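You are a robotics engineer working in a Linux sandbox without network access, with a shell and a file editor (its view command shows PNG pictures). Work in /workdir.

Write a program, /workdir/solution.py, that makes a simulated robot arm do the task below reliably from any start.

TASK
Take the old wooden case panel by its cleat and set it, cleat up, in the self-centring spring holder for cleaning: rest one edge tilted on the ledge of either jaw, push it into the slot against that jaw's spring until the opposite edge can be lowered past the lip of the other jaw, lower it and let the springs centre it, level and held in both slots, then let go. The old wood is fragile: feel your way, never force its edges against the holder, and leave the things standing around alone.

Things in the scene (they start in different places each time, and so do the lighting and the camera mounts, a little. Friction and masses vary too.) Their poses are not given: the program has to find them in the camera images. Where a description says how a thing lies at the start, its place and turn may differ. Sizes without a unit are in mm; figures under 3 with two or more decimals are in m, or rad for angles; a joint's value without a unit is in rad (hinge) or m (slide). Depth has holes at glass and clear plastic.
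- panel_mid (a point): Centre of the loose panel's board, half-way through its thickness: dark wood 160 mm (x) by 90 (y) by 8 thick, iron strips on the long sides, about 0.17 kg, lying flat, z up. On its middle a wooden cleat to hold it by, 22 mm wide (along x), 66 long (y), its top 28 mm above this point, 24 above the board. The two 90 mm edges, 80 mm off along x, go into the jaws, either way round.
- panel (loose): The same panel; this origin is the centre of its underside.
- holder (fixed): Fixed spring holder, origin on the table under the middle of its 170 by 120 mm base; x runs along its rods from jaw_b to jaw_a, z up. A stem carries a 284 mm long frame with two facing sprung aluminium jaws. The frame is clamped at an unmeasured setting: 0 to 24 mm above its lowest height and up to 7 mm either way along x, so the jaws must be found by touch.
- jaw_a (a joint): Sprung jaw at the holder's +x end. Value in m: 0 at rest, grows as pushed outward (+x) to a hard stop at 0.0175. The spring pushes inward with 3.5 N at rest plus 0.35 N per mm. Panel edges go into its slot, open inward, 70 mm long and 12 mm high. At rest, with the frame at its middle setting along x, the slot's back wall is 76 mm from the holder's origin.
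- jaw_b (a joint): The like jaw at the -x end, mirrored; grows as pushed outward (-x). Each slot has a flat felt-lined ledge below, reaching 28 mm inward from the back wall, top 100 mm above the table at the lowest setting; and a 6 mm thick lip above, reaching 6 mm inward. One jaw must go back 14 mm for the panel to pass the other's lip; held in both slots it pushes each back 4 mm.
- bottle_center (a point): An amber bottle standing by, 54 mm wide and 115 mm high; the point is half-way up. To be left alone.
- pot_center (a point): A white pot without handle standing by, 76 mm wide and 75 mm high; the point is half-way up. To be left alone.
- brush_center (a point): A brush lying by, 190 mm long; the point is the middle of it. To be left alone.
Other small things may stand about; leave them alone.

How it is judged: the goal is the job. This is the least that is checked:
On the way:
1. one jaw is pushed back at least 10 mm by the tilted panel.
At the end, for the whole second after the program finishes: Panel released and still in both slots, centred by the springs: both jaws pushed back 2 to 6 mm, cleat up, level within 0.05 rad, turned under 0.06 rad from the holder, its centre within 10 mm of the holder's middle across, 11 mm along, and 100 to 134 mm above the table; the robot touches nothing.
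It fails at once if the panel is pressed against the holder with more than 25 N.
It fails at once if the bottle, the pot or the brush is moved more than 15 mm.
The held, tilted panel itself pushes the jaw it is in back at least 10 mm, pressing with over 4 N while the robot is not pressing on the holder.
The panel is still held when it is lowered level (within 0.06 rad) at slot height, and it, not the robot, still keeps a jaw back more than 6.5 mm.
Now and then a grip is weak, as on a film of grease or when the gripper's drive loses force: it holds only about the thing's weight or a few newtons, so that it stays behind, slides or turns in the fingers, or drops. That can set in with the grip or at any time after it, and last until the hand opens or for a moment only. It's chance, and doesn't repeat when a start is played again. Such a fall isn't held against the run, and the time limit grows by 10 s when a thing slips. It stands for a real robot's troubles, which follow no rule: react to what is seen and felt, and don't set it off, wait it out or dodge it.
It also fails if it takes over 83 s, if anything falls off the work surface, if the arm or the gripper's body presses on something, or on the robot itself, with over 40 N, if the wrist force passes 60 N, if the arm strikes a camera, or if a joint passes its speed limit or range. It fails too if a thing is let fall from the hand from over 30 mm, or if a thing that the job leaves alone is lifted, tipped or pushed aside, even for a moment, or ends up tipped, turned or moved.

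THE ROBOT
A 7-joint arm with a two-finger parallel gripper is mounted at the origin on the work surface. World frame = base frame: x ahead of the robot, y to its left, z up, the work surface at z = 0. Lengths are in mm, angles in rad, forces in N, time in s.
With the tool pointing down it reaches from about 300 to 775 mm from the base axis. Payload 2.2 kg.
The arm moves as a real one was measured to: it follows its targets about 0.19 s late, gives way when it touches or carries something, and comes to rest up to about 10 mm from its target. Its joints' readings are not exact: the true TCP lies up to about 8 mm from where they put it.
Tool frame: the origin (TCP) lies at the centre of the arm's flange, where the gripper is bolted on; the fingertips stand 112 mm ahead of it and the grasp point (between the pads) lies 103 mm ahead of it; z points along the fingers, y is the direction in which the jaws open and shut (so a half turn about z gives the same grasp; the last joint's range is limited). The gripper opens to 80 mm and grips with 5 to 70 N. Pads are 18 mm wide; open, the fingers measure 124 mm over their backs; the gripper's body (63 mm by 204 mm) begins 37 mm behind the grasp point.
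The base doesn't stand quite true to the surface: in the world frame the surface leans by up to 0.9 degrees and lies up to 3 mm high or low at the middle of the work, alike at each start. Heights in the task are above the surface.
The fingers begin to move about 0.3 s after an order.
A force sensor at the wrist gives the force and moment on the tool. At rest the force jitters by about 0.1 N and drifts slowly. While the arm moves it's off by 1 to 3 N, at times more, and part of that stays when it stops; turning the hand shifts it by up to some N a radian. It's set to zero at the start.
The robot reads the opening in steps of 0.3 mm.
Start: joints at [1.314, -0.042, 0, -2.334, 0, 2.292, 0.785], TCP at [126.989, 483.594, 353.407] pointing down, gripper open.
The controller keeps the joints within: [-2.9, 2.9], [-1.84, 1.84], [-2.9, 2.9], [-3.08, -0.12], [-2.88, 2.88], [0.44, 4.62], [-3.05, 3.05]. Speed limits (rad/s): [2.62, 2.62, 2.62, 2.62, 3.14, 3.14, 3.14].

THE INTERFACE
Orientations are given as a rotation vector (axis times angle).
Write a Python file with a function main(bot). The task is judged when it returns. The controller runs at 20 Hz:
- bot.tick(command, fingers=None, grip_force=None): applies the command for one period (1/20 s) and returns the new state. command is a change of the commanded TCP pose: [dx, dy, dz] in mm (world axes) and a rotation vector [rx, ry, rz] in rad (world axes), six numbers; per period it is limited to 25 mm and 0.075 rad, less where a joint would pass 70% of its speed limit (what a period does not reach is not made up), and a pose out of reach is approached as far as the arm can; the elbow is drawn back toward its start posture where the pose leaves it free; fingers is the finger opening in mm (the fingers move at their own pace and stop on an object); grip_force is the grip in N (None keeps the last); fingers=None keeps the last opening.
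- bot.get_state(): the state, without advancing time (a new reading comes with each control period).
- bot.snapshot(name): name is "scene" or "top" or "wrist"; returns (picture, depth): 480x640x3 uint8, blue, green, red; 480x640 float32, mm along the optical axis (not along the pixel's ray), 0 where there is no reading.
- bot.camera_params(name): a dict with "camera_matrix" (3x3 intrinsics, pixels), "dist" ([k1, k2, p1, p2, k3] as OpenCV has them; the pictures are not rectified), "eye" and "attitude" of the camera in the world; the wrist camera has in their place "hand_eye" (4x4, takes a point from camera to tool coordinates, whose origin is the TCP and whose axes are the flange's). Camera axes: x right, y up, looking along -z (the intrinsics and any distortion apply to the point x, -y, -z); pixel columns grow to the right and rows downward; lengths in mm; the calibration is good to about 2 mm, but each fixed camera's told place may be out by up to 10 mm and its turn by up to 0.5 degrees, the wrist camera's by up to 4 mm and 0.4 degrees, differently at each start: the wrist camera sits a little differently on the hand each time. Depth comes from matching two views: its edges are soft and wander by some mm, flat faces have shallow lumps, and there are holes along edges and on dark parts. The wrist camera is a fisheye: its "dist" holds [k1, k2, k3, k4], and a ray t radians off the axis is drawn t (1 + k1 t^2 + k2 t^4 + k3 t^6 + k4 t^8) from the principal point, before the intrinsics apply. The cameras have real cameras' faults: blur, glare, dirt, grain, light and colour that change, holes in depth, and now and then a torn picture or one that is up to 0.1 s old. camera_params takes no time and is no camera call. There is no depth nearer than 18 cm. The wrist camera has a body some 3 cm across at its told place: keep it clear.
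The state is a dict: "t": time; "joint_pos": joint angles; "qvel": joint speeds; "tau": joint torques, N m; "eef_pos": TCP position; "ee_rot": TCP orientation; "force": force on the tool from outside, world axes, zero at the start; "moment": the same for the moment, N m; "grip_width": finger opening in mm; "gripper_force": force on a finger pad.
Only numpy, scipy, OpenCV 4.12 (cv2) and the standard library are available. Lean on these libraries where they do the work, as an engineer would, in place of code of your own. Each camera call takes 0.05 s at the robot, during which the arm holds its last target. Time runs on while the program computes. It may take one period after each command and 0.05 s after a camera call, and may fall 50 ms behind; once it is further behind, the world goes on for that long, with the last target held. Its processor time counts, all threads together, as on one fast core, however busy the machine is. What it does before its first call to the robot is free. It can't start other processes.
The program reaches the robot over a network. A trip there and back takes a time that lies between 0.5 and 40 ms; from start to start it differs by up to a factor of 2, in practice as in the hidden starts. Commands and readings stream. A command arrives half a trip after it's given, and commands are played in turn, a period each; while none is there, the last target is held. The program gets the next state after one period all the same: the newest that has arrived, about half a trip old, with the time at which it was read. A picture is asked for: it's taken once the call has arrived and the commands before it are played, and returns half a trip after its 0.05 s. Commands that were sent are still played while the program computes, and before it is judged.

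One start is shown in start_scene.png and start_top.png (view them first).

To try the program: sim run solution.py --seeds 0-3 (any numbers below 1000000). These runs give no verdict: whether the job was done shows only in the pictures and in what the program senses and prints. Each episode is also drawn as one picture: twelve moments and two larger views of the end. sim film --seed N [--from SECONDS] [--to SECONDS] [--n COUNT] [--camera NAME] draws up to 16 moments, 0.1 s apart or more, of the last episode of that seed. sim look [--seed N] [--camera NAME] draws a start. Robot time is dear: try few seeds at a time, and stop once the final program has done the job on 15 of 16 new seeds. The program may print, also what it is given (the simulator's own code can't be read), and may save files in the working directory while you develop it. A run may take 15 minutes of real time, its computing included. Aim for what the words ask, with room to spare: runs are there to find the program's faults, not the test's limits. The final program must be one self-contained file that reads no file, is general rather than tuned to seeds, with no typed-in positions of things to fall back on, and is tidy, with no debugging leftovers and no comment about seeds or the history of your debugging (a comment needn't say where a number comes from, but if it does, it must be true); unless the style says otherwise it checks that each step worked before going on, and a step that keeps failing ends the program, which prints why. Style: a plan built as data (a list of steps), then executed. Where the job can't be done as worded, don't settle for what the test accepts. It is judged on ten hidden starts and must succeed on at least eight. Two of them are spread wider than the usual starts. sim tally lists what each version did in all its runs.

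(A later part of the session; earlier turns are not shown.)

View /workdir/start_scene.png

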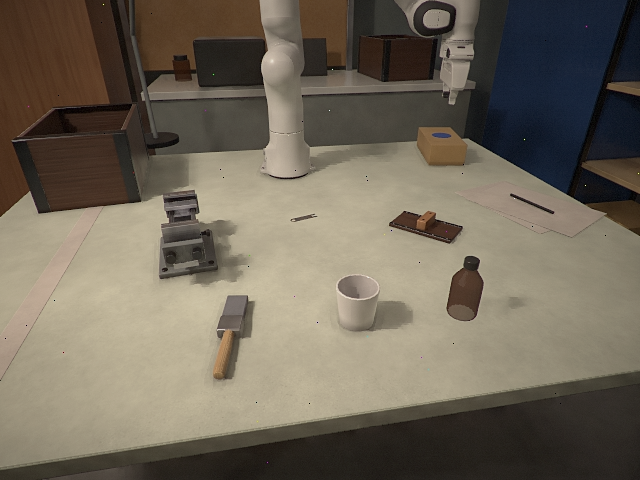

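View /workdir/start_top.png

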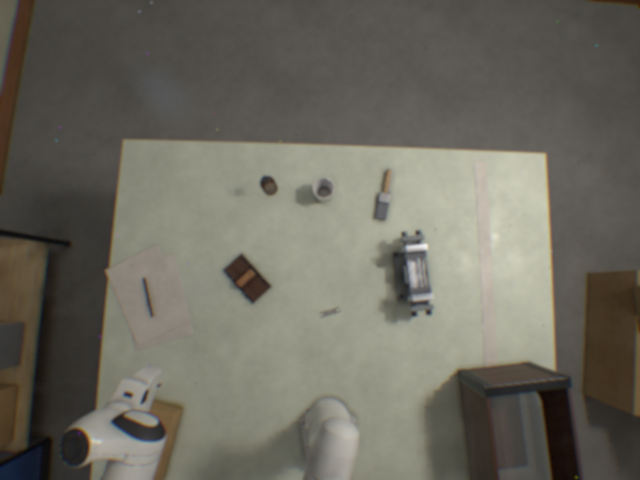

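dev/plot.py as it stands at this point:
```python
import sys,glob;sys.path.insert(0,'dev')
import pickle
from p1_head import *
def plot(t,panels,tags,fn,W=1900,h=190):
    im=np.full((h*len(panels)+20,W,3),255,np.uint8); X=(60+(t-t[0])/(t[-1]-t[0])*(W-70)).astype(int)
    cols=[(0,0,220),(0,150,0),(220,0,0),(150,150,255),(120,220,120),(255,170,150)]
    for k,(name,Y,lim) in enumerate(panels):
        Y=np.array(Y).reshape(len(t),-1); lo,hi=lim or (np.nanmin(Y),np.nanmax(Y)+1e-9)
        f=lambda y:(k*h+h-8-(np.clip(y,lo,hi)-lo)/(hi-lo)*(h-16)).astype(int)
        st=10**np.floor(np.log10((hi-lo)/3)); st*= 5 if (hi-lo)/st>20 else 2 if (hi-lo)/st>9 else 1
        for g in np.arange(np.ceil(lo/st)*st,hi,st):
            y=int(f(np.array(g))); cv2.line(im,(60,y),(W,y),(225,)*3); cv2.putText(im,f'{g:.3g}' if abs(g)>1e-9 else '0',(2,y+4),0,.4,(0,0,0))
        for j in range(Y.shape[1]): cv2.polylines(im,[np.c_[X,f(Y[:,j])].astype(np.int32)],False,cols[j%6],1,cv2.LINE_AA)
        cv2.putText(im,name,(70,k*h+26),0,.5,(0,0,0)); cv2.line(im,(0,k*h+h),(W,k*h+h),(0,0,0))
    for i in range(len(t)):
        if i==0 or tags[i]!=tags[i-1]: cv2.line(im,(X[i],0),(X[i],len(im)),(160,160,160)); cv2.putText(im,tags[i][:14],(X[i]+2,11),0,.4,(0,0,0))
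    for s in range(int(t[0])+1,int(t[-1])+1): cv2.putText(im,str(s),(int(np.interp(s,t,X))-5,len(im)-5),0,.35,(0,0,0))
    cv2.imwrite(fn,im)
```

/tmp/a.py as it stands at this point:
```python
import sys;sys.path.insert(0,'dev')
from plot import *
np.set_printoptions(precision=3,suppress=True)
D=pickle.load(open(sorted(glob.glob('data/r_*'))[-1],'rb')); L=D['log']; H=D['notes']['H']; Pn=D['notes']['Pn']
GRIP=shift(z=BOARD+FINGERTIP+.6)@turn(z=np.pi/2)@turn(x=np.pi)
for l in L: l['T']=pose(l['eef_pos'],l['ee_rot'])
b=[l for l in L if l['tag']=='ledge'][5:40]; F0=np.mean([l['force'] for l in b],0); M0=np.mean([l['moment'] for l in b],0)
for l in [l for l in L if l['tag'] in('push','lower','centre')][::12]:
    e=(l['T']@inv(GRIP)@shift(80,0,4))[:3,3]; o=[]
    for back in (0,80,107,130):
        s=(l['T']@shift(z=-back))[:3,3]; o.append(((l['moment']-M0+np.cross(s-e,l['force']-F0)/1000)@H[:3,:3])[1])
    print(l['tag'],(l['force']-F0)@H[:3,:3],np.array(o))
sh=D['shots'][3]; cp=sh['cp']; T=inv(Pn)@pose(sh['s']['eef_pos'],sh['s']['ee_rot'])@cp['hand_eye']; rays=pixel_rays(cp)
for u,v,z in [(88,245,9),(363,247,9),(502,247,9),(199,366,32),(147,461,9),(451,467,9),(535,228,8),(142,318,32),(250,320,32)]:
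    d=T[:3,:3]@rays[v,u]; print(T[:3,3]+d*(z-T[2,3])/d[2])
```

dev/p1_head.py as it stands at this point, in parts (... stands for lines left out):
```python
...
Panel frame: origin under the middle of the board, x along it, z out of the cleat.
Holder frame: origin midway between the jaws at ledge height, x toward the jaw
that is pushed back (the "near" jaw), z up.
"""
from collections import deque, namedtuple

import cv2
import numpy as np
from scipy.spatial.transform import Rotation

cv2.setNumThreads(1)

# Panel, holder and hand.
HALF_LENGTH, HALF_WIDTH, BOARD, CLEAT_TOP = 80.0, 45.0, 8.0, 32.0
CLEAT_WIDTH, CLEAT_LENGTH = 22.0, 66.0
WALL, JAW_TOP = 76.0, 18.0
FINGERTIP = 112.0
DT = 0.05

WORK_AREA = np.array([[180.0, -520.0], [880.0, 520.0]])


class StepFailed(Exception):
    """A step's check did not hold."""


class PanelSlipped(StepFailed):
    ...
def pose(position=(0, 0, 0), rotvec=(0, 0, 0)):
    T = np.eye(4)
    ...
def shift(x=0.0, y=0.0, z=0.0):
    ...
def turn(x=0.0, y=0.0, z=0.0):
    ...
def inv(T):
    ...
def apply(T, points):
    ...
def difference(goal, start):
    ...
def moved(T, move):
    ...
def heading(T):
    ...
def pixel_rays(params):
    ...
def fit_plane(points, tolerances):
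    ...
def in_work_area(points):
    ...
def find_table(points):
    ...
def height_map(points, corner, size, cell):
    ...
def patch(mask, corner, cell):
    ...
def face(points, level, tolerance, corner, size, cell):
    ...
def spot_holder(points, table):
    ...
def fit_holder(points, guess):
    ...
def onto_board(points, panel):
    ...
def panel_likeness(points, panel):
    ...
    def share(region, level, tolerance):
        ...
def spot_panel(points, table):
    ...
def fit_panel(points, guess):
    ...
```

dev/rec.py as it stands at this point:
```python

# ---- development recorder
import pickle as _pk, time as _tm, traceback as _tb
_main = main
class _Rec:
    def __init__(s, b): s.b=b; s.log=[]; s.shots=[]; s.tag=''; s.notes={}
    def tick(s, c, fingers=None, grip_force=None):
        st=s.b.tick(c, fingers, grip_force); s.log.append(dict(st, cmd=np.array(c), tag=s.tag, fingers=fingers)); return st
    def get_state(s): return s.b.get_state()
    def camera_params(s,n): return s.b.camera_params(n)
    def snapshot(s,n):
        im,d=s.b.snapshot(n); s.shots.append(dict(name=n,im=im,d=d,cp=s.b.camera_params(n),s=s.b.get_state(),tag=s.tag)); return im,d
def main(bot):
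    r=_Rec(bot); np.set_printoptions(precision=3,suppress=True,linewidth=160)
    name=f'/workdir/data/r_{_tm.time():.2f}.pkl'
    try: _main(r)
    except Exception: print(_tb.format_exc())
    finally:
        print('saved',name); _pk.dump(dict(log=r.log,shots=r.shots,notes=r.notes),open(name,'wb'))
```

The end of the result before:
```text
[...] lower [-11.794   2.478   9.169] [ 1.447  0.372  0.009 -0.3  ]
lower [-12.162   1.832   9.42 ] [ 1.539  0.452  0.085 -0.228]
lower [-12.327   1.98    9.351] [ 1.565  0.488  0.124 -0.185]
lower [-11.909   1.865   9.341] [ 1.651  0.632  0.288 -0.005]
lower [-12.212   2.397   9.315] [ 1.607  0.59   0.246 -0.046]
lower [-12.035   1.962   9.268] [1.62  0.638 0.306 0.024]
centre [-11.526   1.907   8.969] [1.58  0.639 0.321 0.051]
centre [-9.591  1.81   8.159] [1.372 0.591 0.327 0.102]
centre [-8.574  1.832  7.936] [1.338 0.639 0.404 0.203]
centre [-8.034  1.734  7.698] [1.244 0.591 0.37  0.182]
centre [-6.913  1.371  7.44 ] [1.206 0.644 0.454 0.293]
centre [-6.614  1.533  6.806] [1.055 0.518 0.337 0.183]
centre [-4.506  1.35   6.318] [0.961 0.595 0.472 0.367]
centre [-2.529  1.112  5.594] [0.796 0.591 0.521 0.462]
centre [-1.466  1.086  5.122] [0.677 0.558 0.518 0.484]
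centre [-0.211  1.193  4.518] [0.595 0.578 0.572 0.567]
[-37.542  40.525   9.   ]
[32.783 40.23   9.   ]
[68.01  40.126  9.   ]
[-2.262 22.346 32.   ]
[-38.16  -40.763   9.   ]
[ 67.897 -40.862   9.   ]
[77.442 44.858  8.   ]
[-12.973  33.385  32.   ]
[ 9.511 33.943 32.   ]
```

```bash
cd /workdir; python3 - <<'E'
s=open('dev/p1_head.py').read()
s=s.replace("import numpy as np\n","import numpy as np\nfrom scipy.optimize import least_squares\n")
s=s.replace('''FINGERTIP = 112.0
DT = 0.05

WORK_AREA = np.array([[180.0, -520.0], [880.0, 520.0]])
''','''CENTRED_TRAVEL = 4.0
FINGERTIP = 112.0
SENSOR = -107.0        # the point of the tool's z axis about which the moment is given
# Screw heads on the wrist camera's side of the panel, in the panel frame.
SCREWS = np.array([[-35, 40.5, 9], [35, 40.5, 9], [70, 40.5, 9], [0, 22, 32]], float)

# The job.
WORK_AREA = np.array([[180.0, -520.0], [880.0, 520.0]])
OPENING, GRIP_FORCE = 54.0, 45.0
TILT = 0.23            # keeps the far end above its jaw while the near edge fits under the lip
LANDING = 59.0         # where the near edge comes down: on the ledge, clear of the lip
TRAVEL = 16.2          # the far edge passes from 14 on; the hard stop is at 17.5
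PUSH_LIMIT = 11.5      # the arm yields above this; the spring alone takes under 10
FORCE_LIMIT = 18.0     # any step with the panel in hand is broken off above this
HOVER = 40.0           # carrying height above the ledges

# The arm's outer loop.
DT = 0.05
LAG_TICKS = 4
P_GAIN, I_GAIN = 0.6, 3.0
GIVE = 1.5             # mm yielded per N, where the panel is left to find its own place
TURN_GIVE = 0.04       # rad yielded per N m
''')
open('dev/p1_head.py','w').write(s)
E
cat > dev/p2_body.py <<'E'

def detail(picture):
    """The picture's fine contrast, free of hot pixels and of broad shadows."""
    grey = np.log(cv2.medianBlur(cv2.cvtColor(picture, cv2.COLOR_BGR2GRAY), 3).astype(np.float32) + 15)
    return cv2.GaussianBlur(grey, (0, 0), 1.5) - cv2.GaussianBlur(grey, (0, 0), 7)


class SlipGauge:
    """Measures in the wrist picture how the panel has moved between the pads since it was gripped."""

    PATCH, SEARCH = 17, 40

    def __init__(self, params, in_hand, picture):
        self.params, self.in_hand = params, in_hand
        self.reference = detail(picture)
        self.pixels = self.project(np.zeros(3))

    def slipped(self, slip):
        """The pose in the hand after sliding along y and z and rolling about the pads' axis."""
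        return self.in_hand @ pose((0, slip[0], slip[1] + 20), (slip[2], 0, 0)) @ shift(z=-20)

    def project(self, slip):
        points = apply(inv(self.params["hand_eye"]) @ self.slipped(slip), SCREWS) * (1, -1, -1)
        return cv2.fisheye.projectPoints(points[None], np.zeros(3), np.zeros(3),
                                         self.params["camera_matrix"], self.params["dist"])[0][0]

    def measure(self, picture):
        """The slip (y, z, roll), or None if the screw heads are not found near their places."""
        current = detail(picture)
        shifts = np.full((len(SCREWS), 2), np.nan)
        for i, pixel in enumerate(self.pixels):
            template = cv2.getRectSubPix(self.reference, (2 * self.PATCH + 1,) * 2, tuple(pixel))
            window = cv2.getRectSubPix(current, (2 * (self.PATCH + self.SEARCH) + 1,) * 2, tuple(pixel))
            _, score, _, place = cv2.minMaxLoc(cv2.matchTemplate(window, template, cv2.TM_CCOEFF_NORMED))
            if score > 0.5:
                shifts[i] = np.array(place) - self.SEARCH
        if np.sum(np.linalg.norm(shifts, axis=1) < 2.5) >= 3:
            return np.zeros(3)
        found = np.isfinite(shifts[:, 0])
        if found.sum() < 2:
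            return None

        def misfit(slip):
            return np.r_[(self.project(slip) - self.pixels - shifts)[found].ravel(), 20 * slip[2]]

        fit = least_squares(misfit, np.zeros(3), loss="soft_l1", x_scale=(1, 1, 0.02))
        agreeing = np.linalg.norm(fit.fun[:-1].reshape(-1, 2), axis=1) < 4
        return fit.x if agreeing.sum() >= 2 else None


# ---------------------------------------------------------------- robot

class Robot:
    """Steers a frame fixed to the hand, with an outer loop against the arm's sag and friction."""

    def __init__(self, bot):
        self.bot = bot
        self.cameras = {name: bot.camera_params(name) for name in ("top", "wrist")}
        self.rays = {name: pixel_rays(params) for name, params in self.cameras.items()}
        self.state = bot.get_state()
        self.commanded = self.tool
        self.frame = np.eye(4)
        self.goals = deque([self.tool] * LAG_TICKS, maxlen=LAG_TICKS)
        self.trim = np.zeros(6)
        self.fingers = None
        self.watch = None

    @property
    def tool(self):
        return pose(self.state["eef_pos"], self.state["ee_rot"])

    @property
    def actual(self):
        return self.tool @ self.frame

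    @property
    def goal(self):
        return self.goals[-1]

    def steer(self, frame):
        """Make another frame, given in tool coordinates, the steered one, and hold it where it is."""
        self.frame = frame
        self.goals.extend([self.actual] * LAG_TICKS)
        self.trim = difference(self.commanded @ frame, self.actual)

    def wrench(self):
        """Force, and moment about the steered frame's origin, in world axes."""
        lever = (apply(self.tool, np.array([0, 0, SENSOR])) - self.actual[:3, 3]) / 1000
        return np.r_[self.state["force"], self.state["moment"] + np.cross(lever, self.state["force"])]

    def tick(self, goal, give=0.0, precise=True):
        """One period toward the goal. give is added to the error, to yield to a contact."""
        if precise:
            error = difference(self.goals[0], self.actual) + give
            limit = np.repeat((40.0, 0.15), 3)
            self.trim = np.clip(self.trim + I_GAIN * DT * error, -limit, limit)
            correction = self.trim + P_GAIN * error
        else:
            self.trim *= 0.9
            correction = self.trim
        self.goals.append(goal)
        move = difference(moved(goal, correction) @ inv(self.frame), self.commanded)
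        move[:3] *= min(1.0, 24.0 / max(np.linalg.norm(move[:3]), 1e-9))
        move[3:] *= min(1.0, 0.07 / max(np.linalg.norm(move[3:]), 1e-9))
        self.commanded = moved(self.commanded, move)
        self.state = self.bot.tick(move, fingers=self.fingers, grip_force=GRIP_FORCE)
        if self.watch:
            self.watch()

    def hold(self, seconds, precise=True):
        """Keep the goal; returns the mean wrench over the last quarter second."""
        readings = []
        for _ in range(round(seconds / DT)):
            self.tick(self.goal, precise=precise)
            readings.append(self.wrench())
        return np.mean(readings[-5:], axis=0)

    def move(self, goal, speed=330.0, precise=False):
        """A smooth move through free space, bowed outward where it would pass close to the base."""
        start = self.goal
        path = difference(goal, start)
        seconds = 1.5 * max(np.linalg.norm(path[:3]) / speed, np.linalg.norm(path[3:]) / 1.2, 0.3)
        least_radius = min(380.0, np.hypot(*start[:2, 3]), np.hypot(*goal[:2, 3]))
        for u in np.linspace(0, 1, round(seconds / DT) + 1)[1:]:
            way = moved(start, path * u * u * (3 - 2 * u))
            way[:2, 3] *= max(1.0, least_radius / np.hypot(*way[:2, 3]))
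            self.tick(way, precise=precise)

    def travel(self, goal):
        """A move of any turn about the vertical, taken the way round that the last joint allows."""
        start = self.goal
        change = wrist_angle(goal @ inv(self.frame)) - wrist_angle(start @ inv(self.frame))
        if abs(change) > 2.4:
            self.move(moved(start, np.r_[(goal - start)[:3, 3] / 2, 0, 0, -change / 2]))
        self.move(goal)

    def feel_along(self, direction, reach, speed, touch, give=lambda: 0.0):
        """Creep until something pushes back; whether it did within the reach."""
        zero = self.hold(0.25)[:3]
        for _ in range(round(reach / speed / DT)):
            self.tick(shift(*direction * speed * DT) @ self.goal, give())
            if (zero - self.state["force"]) @ direction > touch:
                return True
        return False

    def picture(self):
        return self.bot.snapshot("wrist")[0]

    def cloud(self, name):
        """What a camera sees of the work area, as points in the world."""
        depth = self.bot.snapshot(name)[1]
        self.state = self.bot.get_state()
        params = self.cameras[name]
        camera = self.tool @ params["hand_eye"] if name == "wrist" else pose(params["eye"], params["attitude"])
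        return in_work_area(apply(camera, self.rays[name][depth > 0] * depth[depth > 0, None]))


def wrist_angle(tool):
    """About where the last joint stands with the tool pointing down in this pose."""
    return (np.pi / 4 + np.arctan2(tool[1, 3], tool[0, 3]) - heading(tool) + np.pi) % (2 * np.pi) - np.pi


def hand_on(panel, gap):
    """The tool astride the cleat, its fingertips this far above the board, its camera on the +y side."""
    return panel @ shift(z=BOARD + gap + FINGERTIP) @ turn(z=np.pi / 2) @ turn(x=np.pi)


def view_of(thing, height):
    """The tool upright over a panel or the holder, turned as for taking the cleat."""
    return pose(thing[:3, 3] + (0, 0, height), (0, 0, heading(thing) + np.pi / 2)) @ turn(x=np.pi)


def both_ways(thing):
    return thing, thing @ turn(z=np.pi)


def agreed(measure):
    """A pose that two pictures agree on, so that a torn or stale one does no harm."""
    seen, failure = [], StepFailed("the pictures disagree")
    for _ in range(5):
        try:
            new = measure()
        except StepFailed as error:
            failure = error
            continue
        for old in seen:
            gap = difference(new, old)
            if np.linalg.norm(gap[:3]) < 2.0 and np.linalg.norm(gap[3:]) < 0.03:
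                return moved(old, gap / 2)
        seen.append(new)
    raise failure


# ---------------------------------------------------------------- the job

class Job:
    """The steps of the plan, and what they find out."""

    def __init__(self, bot):
        self.robot = Robot(bot)
        self.home = self.robot.tool
        self.table = self.holder = self.panel = self.surroundings = None
        self.gauge = self.held_width = None
        self.weak_ticks = 0
        self.aim = np.zeros(3)             # the near edge's x and z, and the tilt
        self.zeros = None                  # wrench hanging free, level and tilted
        self.ledge = self.wall = self.level = None

    # Looking.

    def survey(self):
        points = self.robot.cloud("top")
        self.table = find_table(points)
        holder = spot_holder(points, self.table)
        self.holder = min(both_ways(holder), key=lambda way: abs(wrist_angle(view_of(way, 0))))
        self.panel, self.surroundings = spot_panel(points, self.table), points

    def measure_holder(self):
        self.robot.fingers = OPENING
        self.robot.travel(view_of(self.holder, 260))
        self.robot.hold(0.6, precise=False)
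        self.holder = agreed(lambda: fit_holder(self.robot.cloud("wrist"), self.holder))

    def measure_panel(self):
        self.panel = max(both_ways(self.panel), key=self.grip_merit)
        self.robot.travel(view_of(self.panel, 300))
        self.robot.hold(0.6, precise=False)
        self.panel = agreed(lambda: fit_panel(self.robot.cloud("wrist"), self.panel))
        if self.panel[2, 2] < np.cos(0.6):
            raise StepFailed("the panel lies too steeply to be taken by its cleat")

    def grip_merit(self, panel):
        """Ranks the two ways round: the last joint's range, room for the camera, then the smaller turn."""
        tool = hand_on(panel, 0)
        camera = (tool @ self.robot.cameras["wrist"]["hand_eye"])[:3, 3]
        tall = self.surroundings[self.surroundings[:, 2] > camera[2] - 30]
        room = np.linalg.norm(tall[:, :2] - camera[:2], axis=1).min(initial=60.0)
        angle = wrist_angle(tool)
        return abs(angle) < 2.7, room, -abs(angle - wrist_angle(view_of(self.holder, 0)))

    # Taking the panel.

    def watch_force(self):
        if np.linalg.norm(self.robot.state["force"]) > FORCE_LIMIT:
            raise StepFailed("the hand has met something hard")

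    def watch_hold(self):
        self.watch_force()
        if abs(self.robot.state["grip_width"] - self.held_width) > 1.5:
            raise PanelSlipped("the cleat no longer sits between the pads")

    def watch_grip(self):
        self.watch_hold()
        self.weak_ticks = self.weak_ticks + 1 if self.robot.state["gripper_force"] < GRIP_FORCE / 3 else 0
        if self.weak_ticks > 5:
            raise PanelSlipped("the grip has lost its force")

    def reach_cleat(self):
        """Down astride the cleat until the fingertips feel the board, which gives its true height."""
        robot, normal = self.robot, self.panel[:3, 2]
        robot.watch = self.watch_force
        robot.move(hand_on(self.panel, 45))
        robot.move(hand_on(self.panel, 30), precise=True)
        robot.move(hand_on(self.panel, 8), speed=60, precise=True)
        robot.hold(0.2)
        if not robot.feel_along(-normal, 20, 10, 1.5):
            raise StepFailed("the fingertips did not find the board")
        height = (inv(hand_on(self.panel, 0)) @ robot.tool)[2, 3]
        if abs(height) > 9:
            raise StepFailed("the fingertips met something other than the board")
        self.panel = self.panel @ shift(z=-height)
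        robot.move(hand_on(self.panel, 1.5), precise=True)

    def grip(self):
        robot = self.robot
        robot.fingers = 0.0
        for _ in range(30):
            robot.tick(robot.goal)
            if robot.state["grip_width"] < CLEAT_WIDTH + 1.5:
                break
        robot.hold(0.15)
        if abs(robot.state["grip_width"] - CLEAT_WIDTH) > 2:
            raise StepFailed("the fingers did not close on the cleat")
        # The pads centre and square the cleat; only its place in their plane is as it was seen.
        nominal = inv(hand_on(np.eye(4), 0))
        offset = difference(inv(nominal) @ inv(robot.tool) @ self.panel, np.eye(4))
        in_hand = nominal @ pose((0, offset[1], offset[2]), (offset[3], 0, 0))
        self.held_width, self.weak_ticks = robot.state["grip_width"], 0
        self.gauge = SlipGauge(robot.cameras["wrist"], in_hand, robot.picture())
        self.steer_edge(in_hand)
        robot.watch = self.watch_grip

    def steer_edge(self, in_hand):
        self.robot.steer(in_hand @ shift(HALF_LENGTH))

    def check_slip(self):
        """Allow for a small slip of the panel in the fingers; a large one calls for a new grip."""
        for _ in range(3):
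            slip = self.gauge.measure(self.robot.picture())
            if slip is not None and np.all(np.abs(slip) < (6, 6, 0.06)):
                return slip
        raise PanelSlipped("the panel has moved in the fingers")

    def lift(self):
        robot = self.robot
        self.free_from_slot()
        robot.move(shift(z=20) @ robot.goal, speed=60)
        robot.hold(0.15, precise=False)
        self.check_slip()

    def free_from_slot(self):
        """A panel retaken in the holder may have an edge under a lip: draw that out first."""
        robot = self.robot
        panel = robot.actual @ shift(-HALF_LENGTH)
        for end in (1, -1):
            x, y, z = apply(inv(self.holder) @ panel, np.array([end * HALF_LENGTH, 0, 0]))
            if 62 < abs(x) < 95 and abs(y) < 50 and abs(z) < 9:
                outward = panel[:3, 0] * -end * (abs(x) - 58) + (0, 0, 1.5)
                robot.move(shift(*outward) @ robot.goal, speed=25, precise=True)
                robot.hold(0.3)
                return

    def carry(self):
        robot = self.robot
        robot.watch = self.watch_hold
        hover = self.edge_pose(LANDING, HOVER, 0)
        robot.move(shift(z=max(hover[2, 3] + 10 - robot.goal[2, 3], 25)) @ robot.goal)
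        # Turn about the hand, not about the edge.
        edge = robot.frame
        robot.steer(edge @ shift(-HALF_LENGTH))
        robot.travel(shift(z=10) @ hover @ shift(-HALF_LENGTH))
        robot.steer(edge)
        robot.move(hover, precise=True)
        self.zeros = [robot.hold(0.4)] * 2

    # Working in the holder. The aim's x is that of the near edge's upper corner, which meets the wall.

    def edge_pose(self, x, z, tilt):
        return self.holder @ shift(x - BOARD * np.sin(tilt), 0, z) @ turn(y=tilt)

    def edge(self):
        """Where the near edge is: x, z and tilt."""
        local = inv(self.holder) @ self.robot.actual
        tilt = -np.arcsin(local[2, 0])
        return np.array([local[0, 3] + BOARD * np.sin(tilt), local[2, 3], tilt])

    def load(self):
        """The holder's force on the panel and its moment about the near edge, in holder axes."""
        level, tilted = self.zeros
        wrench = self.robot.wrench() - level - (tilted - level) * self.edge()[2] / TILT
        return (wrench.reshape(2, 3) @ self.holder[:3, :3]).ravel()

    def far_load(self):
        """The force that holds up the far edge."""
        load = self.load()
        return (load[4] - load[0] * BOARD / 2000) / (2 * HALF_LENGTH / 1000)

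    def glide(self, x=None, z=None, tilt=None, speed=8.0, seconds=0.0, until=None):
        """Move the aim steadily, yielding to the holder, then stay; whether until() came true first."""
        start = self.aim
        goal = np.array([old if new is None else new for old, new in zip(start, (x, z, tilt))])
        ticks = max(np.abs((goal - start) * (1, 1, 2 * HALF_LENGTH)).max() / speed / DT, 1)
        for tick in range(1, int(ticks + seconds / DT) + 2):
            self.aim = start + (goal - start) * min(tick / ticks, 1)
            load = self.load()
            give = load * np.repeat((GIVE, TURN_GIVE), 3)
            give[0] = GIVE * min(load[0] + PUSH_LIMIT, 0)
            self.robot.tick(self.edge_pose(*self.aim), (give.reshape(2, 3) @ self.holder[:3, :3].T).ravel())
            if until and until():
                return True
        return False

    def tilt_over_ledge(self):
        robot = self.robot
        robot.move(self.edge_pose(LANDING, 26, TILT), precise=True)
        robot.watch = self.watch_grip
        self.steer_edge(self.gauge.slipped(self.check_slip()))
        robot.move(self.edge_pose(LANDING, 7, TILT), speed=40, precise=True)
        self.zeros[1] = robot.hold(0.6)
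        self.aim = np.array([LANDING, 7, TILT])

    def rest_on_ledge(self):
        if not self.glide(z=-10, until=lambda: self.load()[2] > 1.3):
            raise StepFailed("the edge did not find the ledge")
        self.ledge = self.edge()[1]
        self.aim[1] = self.ledge - GIVE
        self.glide(seconds=0.2)
        if abs(self.ledge) > 5.5:
            raise StepFailed("the edge came down on something other than the ledge")

    def find_wall(self):
        """Slide into the slot: the edge stands still at the wall while the force climbs to the preload."""
        def met():
            load = self.load()
            return self.edge()[0] > WALL - 9 and -load[0] > 2.4 + 0.3 * max(load[2], 0)

        if not self.glide(x=WALL + 14, speed=10, until=met):
            raise StepFailed("the edge did not find the back wall")
        self.wall = self.edge()[0]
        if abs(self.wall - WALL) > 7:
            raise StepFailed("the back wall was not where the jaw was seen")

    def push_jaw(self):
        self.glide(x=self.wall + TRAVEL, speed=8)
        pushed = self.glide(seconds=2, until=lambda: self.edge()[0] > self.wall + TRAVEL - 0.5
                            or -self.load()[0] > PUSH_LIMIT)
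        if not pushed or -self.load()[0] < 6 or self.edge()[0] < self.wall + 11:
            raise StepFailed("the jaw did not go back as its spring should let it")

    def lower(self):
        """Turn about the near edge until the far edge rests; if on the lip, lift it, push on and try again."""
        def rests():
            return self.far_load() > 1.5

        for _ in range(3):
            if not (self.glide(tilt=0.15, speed=25, until=rests)
                    or self.glide(tilt=-0.05, speed=14, seconds=0.5, until=rests)):
                raise StepFailed("the far edge did not find its ledge")
            self.level = self.edge()[2]
            if abs(self.level) < 0.035:
                return
            self.glide(tilt=self.level + 0.03, speed=25, seconds=0.2)
            self.glide(x=self.aim[0] + 2, seconds=0.5)
        raise StepFailed("the far edge does not pass the lip")

    def centre(self):
        """Let the near spring bring the panel back until the far one balances it."""
        self.aim[2] = self.level
        self.glide(seconds=0.2)
        middle = self.wall + CENTRED_TRAVEL
        self.glide(x=middle, speed=10)
        self.glide(seconds=2, until=lambda: self.edge()[0] < middle + 0.5)
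        self.glide(seconds=0.2)
        if abs(self.load()[0]) > 4.5:
            raise StepFailed("the springs do not balance")

    def let_go(self):
        """Open the hand and draw it straight off the cleat."""
        robot = self.robot
        robot.watch, self.held_width = None, None
        robot.steer(np.eye(4))
        robot.fingers = OPENING
        for _ in range(40):
            robot.tick(robot.goal)
            if robot.state["grip_width"] > OPENING - 8:
                break
        else:
            raise StepFailed("the fingers do not open")
        robot.move(robot.goal @ shift(z=-35), speed=90, precise=True)

    def inspect(self):
        self.robot.move(view_of(self.holder, 260))
        self.robot.hold(0.6, precise=False)
        self.panel = agreed(lambda: fit_panel(self.robot.cloud("wrist"), self.holder))
        offset = difference(inv(self.holder) @ self.panel, np.eye(4))
        if np.any(np.abs(offset) > (3.5, 9, 4, 0.04, 0.04, 0.055)):
            raise StepFailed(f"the panel is not seated (off by {offset.round(2)})")

    # Recovering.

    def set_down(self):
        """Bring a panel that is still in the fingers to rest, in the holder or where it was taken."""
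        robot = self.robot
        robot.watch = None
        if self.held_width is None or robot.state["grip_width"] < CLEAT_WIDTH - 6:
            return
        x, y, z = (inv(self.holder) @ robot.actual)[:3, 3]
        if self.zeros is None or not (45 < x < 105 and abs(y) < 20):
            robot.steer(robot.frame)
            robot.feel_along(np.array([0, 0, -1.0]), robot.actual[2, 3] - self.panel[2, 3] + 5, 25, 2.5)
            return
        self.aim = self.edge()
        if z > JAW_TOP + 12:
            self.glide(tilt=TILT, speed=60)
        if self.aim[2] < 0.1:
            self.glide(x=WALL + CENTRED_TRAVEL, speed=15, seconds=0.3)
            return
        self.glide(x=min(self.aim[0], WALL - 10), speed=20, seconds=0.2)
        self.glide(z=-6, speed=15, until=lambda: self.load()[2] > 1.5)
        self.glide(tilt=0.12, speed=20, until=lambda: self.far_load() > 1.0)

    def find_panel_again(self):
        """Look from above the hand's place, or else with the top camera and the arm out of its way."""
        robot = self.robot
        self.zeros = None
        above = pose((*robot.tool[:2, 3], self.holder[2, 3] + 270), (0, 0, heading(robot.tool))) @ turn(x=np.pi)
        robot.move(above)
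        for camera in ("wrist", "wrist", "top", "top"):
            if camera == "top":
                robot.travel(self.home)
            robot.hold(0.4, precise=False)
            points = robot.cloud(camera)
            try:
                self.panel, self.surroundings = spot_panel(points, self.table), points
                return
            except StepFailed as error:
                failure = error
        raise failure


Step = namedtuple("Step", "name action")

PREPARE = [
    Step("survey the table", Job.survey),
    Step("measure the holder", Job.measure_holder),
]
FIT_PANEL = [
    Step("measure the panel", Job.measure_panel),
    Step("reach the cleat", Job.reach_cleat),
    Step("grip", Job.grip),
    Step("lift", Job.lift),
    Step("carry to the holder", Job.carry),
    Step("tilt over the ledge", Job.tilt_over_ledge),
    Step("rest the edge on the ledge", Job.rest_on_ledge),
    Step("find the back wall", Job.find_wall),
    Step("push the jaw back", Job.push_jaw),
    Step("lower the far edge", Job.lower),
    Step("let the springs centre it", Job.centre),
    Step("let go", Job.let_go),
    Step("inspect", Job.inspect),
]
RECOVER = [
    Step("set the panel down", Job.set_down),
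    Step("let go", Job.let_go),
    Step("find the panel again", Job.find_panel_again),
]
# Each stage: its steps, the steps that come before another try, and the number of tries.
PLAN = [(PREPARE, [], 3), (FIT_PANEL, RECOVER, 4)]


def run(job, steps):
    """Carry out steps in turn; whether all of them worked."""
    for step in steps:
        try:
            step.action(job)
        except StepFailed as error:
            print(f"{job.robot.state['t']:.1f} s: '{step.name}' failed: {error}")
            return False
    return True


def main(bot):
    job = Job(bot)
    for steps, recovery, tries in PLAN:
        for _ in range(tries):
            if run(job, steps):
                break
            if not run(job, recovery):
                print("Stopped: could not recover from the failure above.")
                return
        else:
            print(f"Stopped: {tries} tries have failed.")
            return
    print(f"Done at {job.robot.state['t']:.1f} s: the panel sits centred in both slots.")
E
cat >> dev/rec.py <<'E'
def _wrap(st):
    def f(job):
        b=job.robot.bot; b.tag=st.action.__name__; t0=job.robot.state['t']
        def ex():
            r=job.robot; o=dict(frame=r.frame,goal=r.goal,trim=r.trim.copy())
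            if job.zeros is not None and job.held_width: o.update(load=job.load(),far=job.far_load(),edge=job.edge(),aim=job.aim.copy())
            return o
        b.extra=ex; b.job=job
        try: st.action(job)
        finally:
            b.notes.update(H=job.holder); n=b.tag; x=''
            b.notes.setdefault('P',job.panel) if n=='reach_cleat' else 0
            if n=='grip' and job.gauge: x=difference(inv(inv(hand_on(np.eye(4),0)))@job.gauge.in_hand,np.eye(4)); b.notes.setdefault('inhand',[]).append(job.gauge.in_hand)
            if n=='rest_on_ledge': x=job.ledge
            if n=='find_wall': x=job.wall
            if n in('push_jaw','lower','centre') and job.wall: x=(job.edge()-[job.wall,job.ledge,0],job.load())
            if n=='inspect': x=difference(inv(job.holder)@job.panel,np.eye(4))
            if x is not None and not isinstance(x,str): print(f"{job.robot.state['t']:5.1f}",n,*(x if isinstance(x,tuple) else [np.round(x,3)]))
    return Step(st.name,f)
if 'PLAN' in globals():
    for _l in (PREPARE,FIT_PANEL,RECOVER): _l[:]=map(_wrap,_l)
E
sed -i "s/s.log.append(dict(st, cmd=np.array(c), tag=s.tag, fingers=fingers))/s.log.append(dict(st, cmd=np.array(c), tag=s.tag, fingers=fingers, **s.extra()))/; s/s.notes={}/s.notes={}; s.extra=dict/" dev/rec.py
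cat > dev/build.sh <<'E'
cd /workdir; cat dev/p1_head.py dev/p2_body.py > solution.py; cat solution.py dev/rec.py $1 > dev/run.py
E
cat > dev/pl.py <<'E'
import sys;sys.path.insert(0,'dev')
from plot import *
f=glob.glob('data/r_*'+sys.argv[1]+'*')[-1]; t0,t1=float(sys.argv[2]),float(sys.argv[3])
D=pickle.load(open(f,'rb')); L=[l for l in D['log'] if t0<=l['t']<=t1]; H=D['notes']['H']
t=np.array([l['t'] for l in L]); tags=[l['tag'] for l in L]
A=[pose(l['eef_pos'],l['ee_rot'])@l['frame'] for l in L]
a=np.array([difference(inv(H)@T,np.eye(4)) for T in A]); g=np.array([difference(inv(H)@l['goal'],np.eye(4)) for l in L])
if len(sys.argv)>4:
  e=np.array([difference(T,l['goal']) for T,l in zip(A,L)])
  P=[('err',e[:,:3],(-10,10)),('roterr',e[:,3:],(-.05,.05)),('z',[T[2,3] for T in A],None),('F',[l['force'] for l in L],None),('M',[l['moment'] for l in L],None),('grip',[(l['grip_width'],l['gripper_force']) for l in L],None)]
else:
  ld=np.array([l.get('load',np.zeros(6)) for l in L])
  P=[('x',np.c_[a[:,0],g[:,0]],(50,100)),('z,zg,y',np.c_[a[:,2],g[:,2],a[:,1]],(-8,12)),('tilt',np.c_[a[:,4],g[:,4]],(-.05,.26)),('roll,yaw',a[:,[3,5]],(-.04,.04)),('F,far',np.c_[ld[:,:3],[l.get('far',0) for l in L]],None),('M',ld[:,3:],None),('grip',[(l['grip_width'],l['gripper_force']) for l in L],None)]
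plot(t,P,tags,'/tmp/m1.png',h=170)
E
sh dev/build.sh; sim run dev/run.py --seeds 2-3
```

```text
seed 2: ran (57.13 s, 0.62 s of it while the program computed)
  peaks (forces smoothed over 0.04 s; joint_speed as a share of its limit): {'wrist_N': 16.34, 'joint_speed': 0.35}
  printed:
     11.1 grip [-0.    -0.847 -0.074  0.001 -0.     0.   ]
     19.3 rest_on_ledge 2.537
     21.2 find_wall 75.169
     25.0 push_jaw [15.587  0.569  0.23 ] [-9.075  0.663  1.385 -0.019 -0.063  0.027]
    25.0 s: 'push the jaw back' failed: the jaw did not go back as its spring should let it
     35.7 grip [-0.     0.147 -0.21  -0.001  0.    -0.   ]
     42.0 rest_on_ledge 2.081
     44.0 find_wall 75.027
     46.7 push_jaw [15.729  0.471  0.229] [-9.244  0.38   1.492 -0.053 -0.078 -0.07 ]
     49.2 lower [16.239  0.942 -0.011] [-8.088  0.884  2.17   0.008  0.466 -0.054]
     53.1 centre [ 4.303  0.626 -0.009] [ 0.241  0.627  1.114 -0.018  0.152 -0.093]
     55.6 inspect [ 1.382  0.836 -0.059 -0.001 -0.012 -0.01 ]
    Done at 55.6 s: the panel sits centred in both slots.
    saved /workdir/data/r_1799218120.48.pkl
seed 3: stopped at 83.00 s: out of time (83.0 s, 0.62 s of it while the program computed)
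  peaks (forces smoothed over 0.04 s; joint_speed as a share of its limit): {'wrist_N': 9.09, 'joint_speed': 0.34}
  printed:
     11.1 grip [ 0.    -0.075 -1.106 -0.002 -0.    -0.   ]
     19.0 rest_on_ledge -0.018
     21.1 find_wall 75.994
     24.8 push_jaw [15.489  0.579  0.231] [-9.118 -0.661  1.377 -0.048 -0.07   0.115]
    24.8 s: 'push the jaw back' failed: the jaw did not go back as its spring should let it
     35.5 grip [-0.     1.151 -0.62   0.002  0.     0.   ]
     43.4 rest_on_ledge 0.328
     45.5 find_wall 76.027
     49.1 push_jaw [15.304  0.611  0.232] [-9.109 -0.732  1.403 -0.056 -0.089  0.141]
    49.1 s: 'push the jaw back' failed: the jaw did not go back as its spring should let it
     60.0 grip [0.    0.382 0.21  0.    0.    0.   ]
     67.2 rest_on_ledge 0.009
     69.4 find_wall 75.906
     73.0 push_jaw [15.498  0.738  0.232] [-9.059 -0.325  1.517 -0.012 -0.06   0.184]
    73.0 s: 'push the jaw back' failed: the jaw did not go back as its spring should let it
     83.0 grip [0.    0.382 0.21  0.    0.    0.   ]
    saved /workdir/data/r_1799218120.43.pkl
seed 2 drawn, picture: /workdir/pics/film_13_2.png
seed 3 drawn, picture: /workdir/pics/film_13_3.png
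2 run
```

```bash
cd /workdir; python3 dev/pl.py 8120.48 7 20 w; cp /tmp/m1.png /tmp/m2.png;  python3 dev/pl.py 8120.48 39 54
```

View /tmp/m1.png

View /tmp/m2.png

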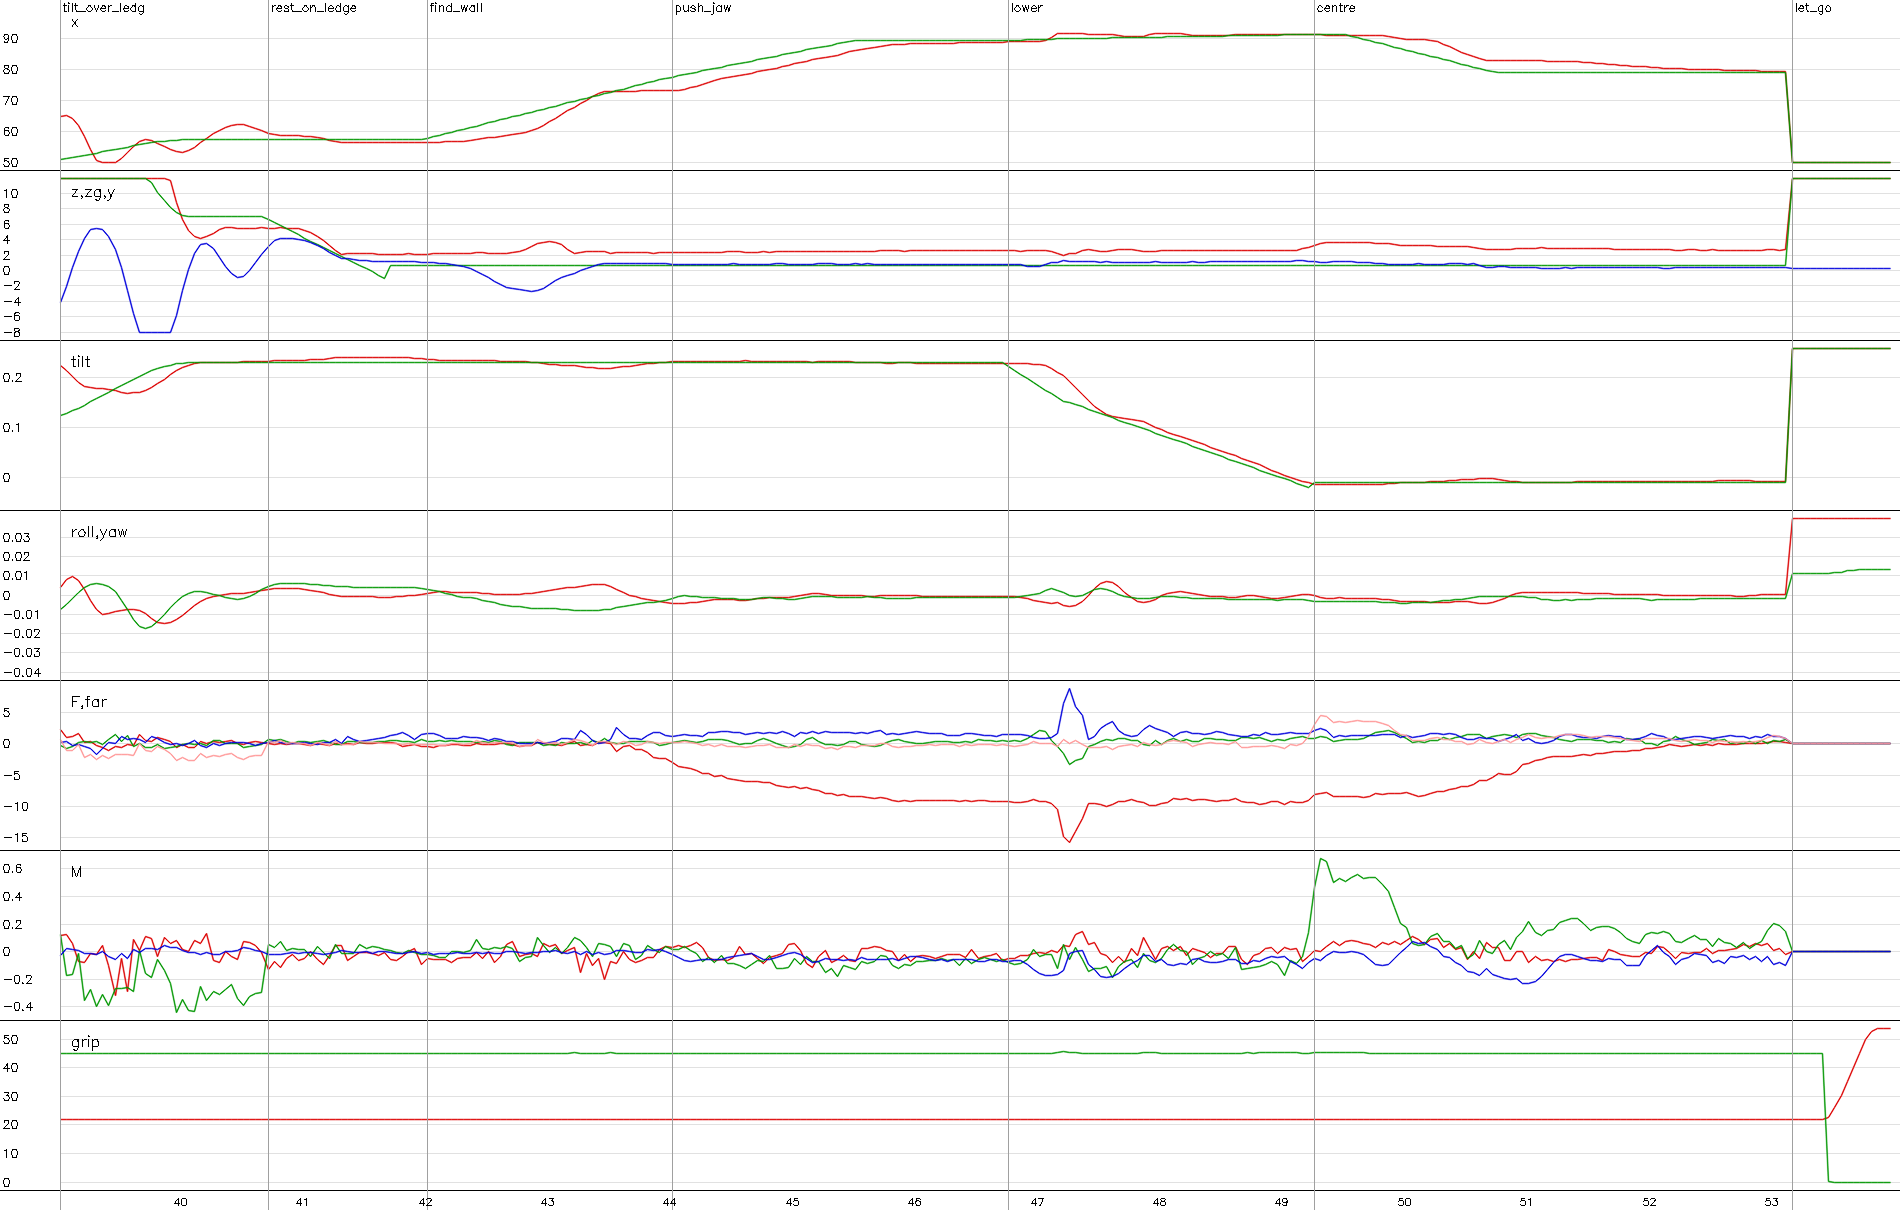

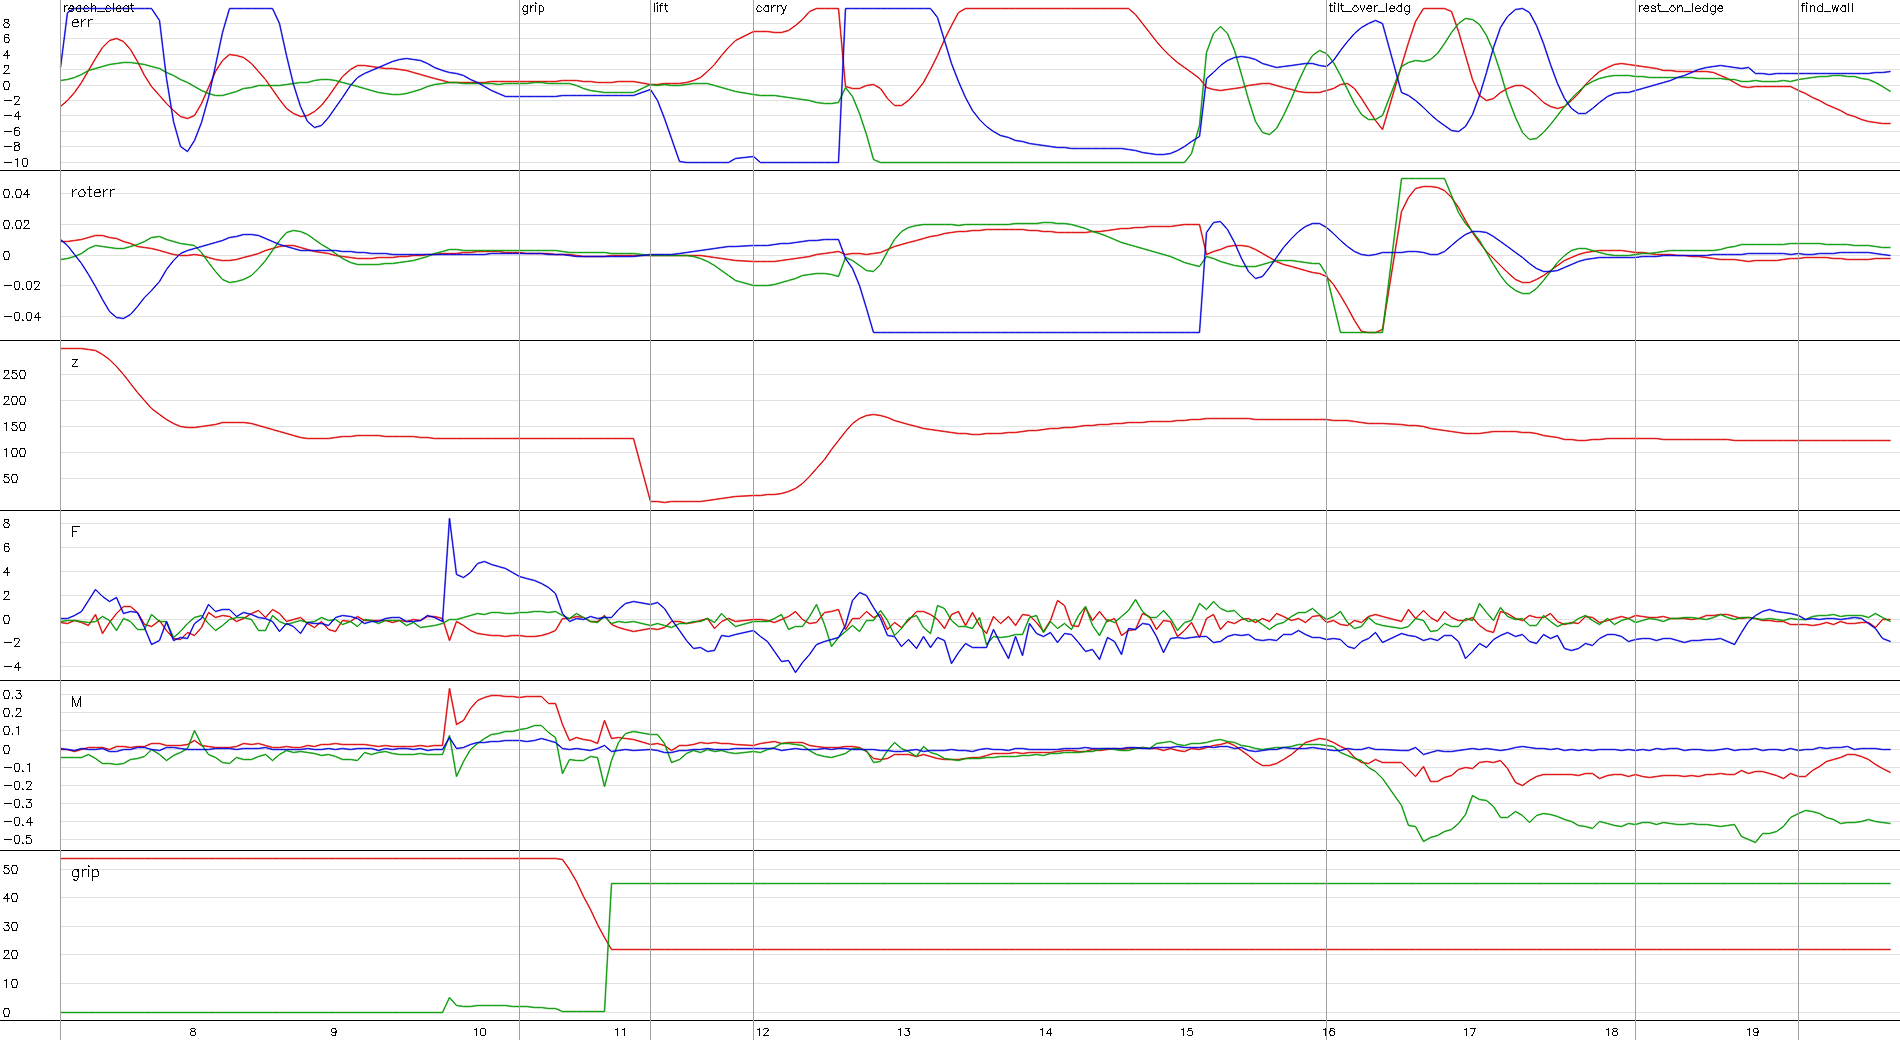

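```bash
cd /workdir; cat > /tmp/a.py <<'E'
import sys;sys.path.insert(0,'dev')
from plot import *
from scipy.optimize import least_squares
np.set_printoptions(precision=3,suppress=True)
def sim(u,x0,w,z,d,f,ctrl=None):
    x=x0;v=0;o=[];tt=np.arange(len(u))*.05
    U=np.interp(np.arange(len(u)*5)*.01-d,tt,u)
    for i in range(len(U)):
        if i%5==0:o.append(x)
        a=w*w*(U[i]-x)-2*z*w*v; v+=a*.01; v-=np.clip(v,-w*w*f*.01,w*w*f*.01); x+=v*.01
    return np.array(o)
for k in('8120.48','8120.43'):
  L=pickle.load(open(glob.glob(f'data/r_*{k}*')[0],'rb'))['log']
  C=pose(L[0]['eef_pos'],L[0]['ee_rot'])
  for l in L: C=moved(C,l['cmd']); l['C']=C
  for t0,t1 in((7.1,9.6),(15,18.3)):
    M=[l for l in L if t0<l['t']<t1]; t=np.array([l['t'] for l in M]); tt=np.arange(t[0],t[-1],.05)
    for ax in range(3):
        u=np.interp(tt,t,[l['C'][ax,3] for l in M]); y=np.interp(tt,t,[l['eef_pos'][ax] for l in M])
        r=least_squares(lambda p:sim(u+p[4],y[0],*p[:4])-y,[7,.5,.04,2,0],bounds=([2,0,-.05,0,-9],[30,3,.3,9,9]),diff_step=1e-3)
        print(k,t0,ax,r.x,r.fun.std().round(2),np.ptp(y).round())
E
python3 /tmp/a.py
```

```text
8120.48 7.1 0 [ 7.735  0.055  0.066  2.665 -1.504] 0.67 14.0
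8120.48 7.1 1 [7.038 0.118 0.006 2.438 0.822] 0.55 5.0
8120.48 7.1 2 [7.415 0.515 0.052 2.685 2.91 ] 1.26 173.0
8120.48 15 0 [23.591  1.751  0.16   4.036  1.444] 1.31 36.0
8120.48 15 1 [16.633  0.478  0.198  0.    -2.102] 1.4 16.0
8120.48 15 2 [25.598  0.     0.19   2.944 -3.765] 2.43 28.0
8120.43 7.1 0 [ 8.663  0.289  0.16   2.241 -0.711] 1.18 13.0
8120.43 7.1 1 [30.     0.918  0.147  2.066 -0.135] 0.75 4.0
8120.43 7.1 2 [14.046  0.66   0.115  3.034  1.141] 1.22 107.0
8120.43 15 0 [7.2   0.654 0.05  3.938 0.598] 0.99 35.0
8120.43 15 1 [10.737  0.275  0.166  2.438  1.218] 0.83 11.0
8120.43 15 2 [30.     1.696  0.227  0.    -5.117] 2.84 33.0
```

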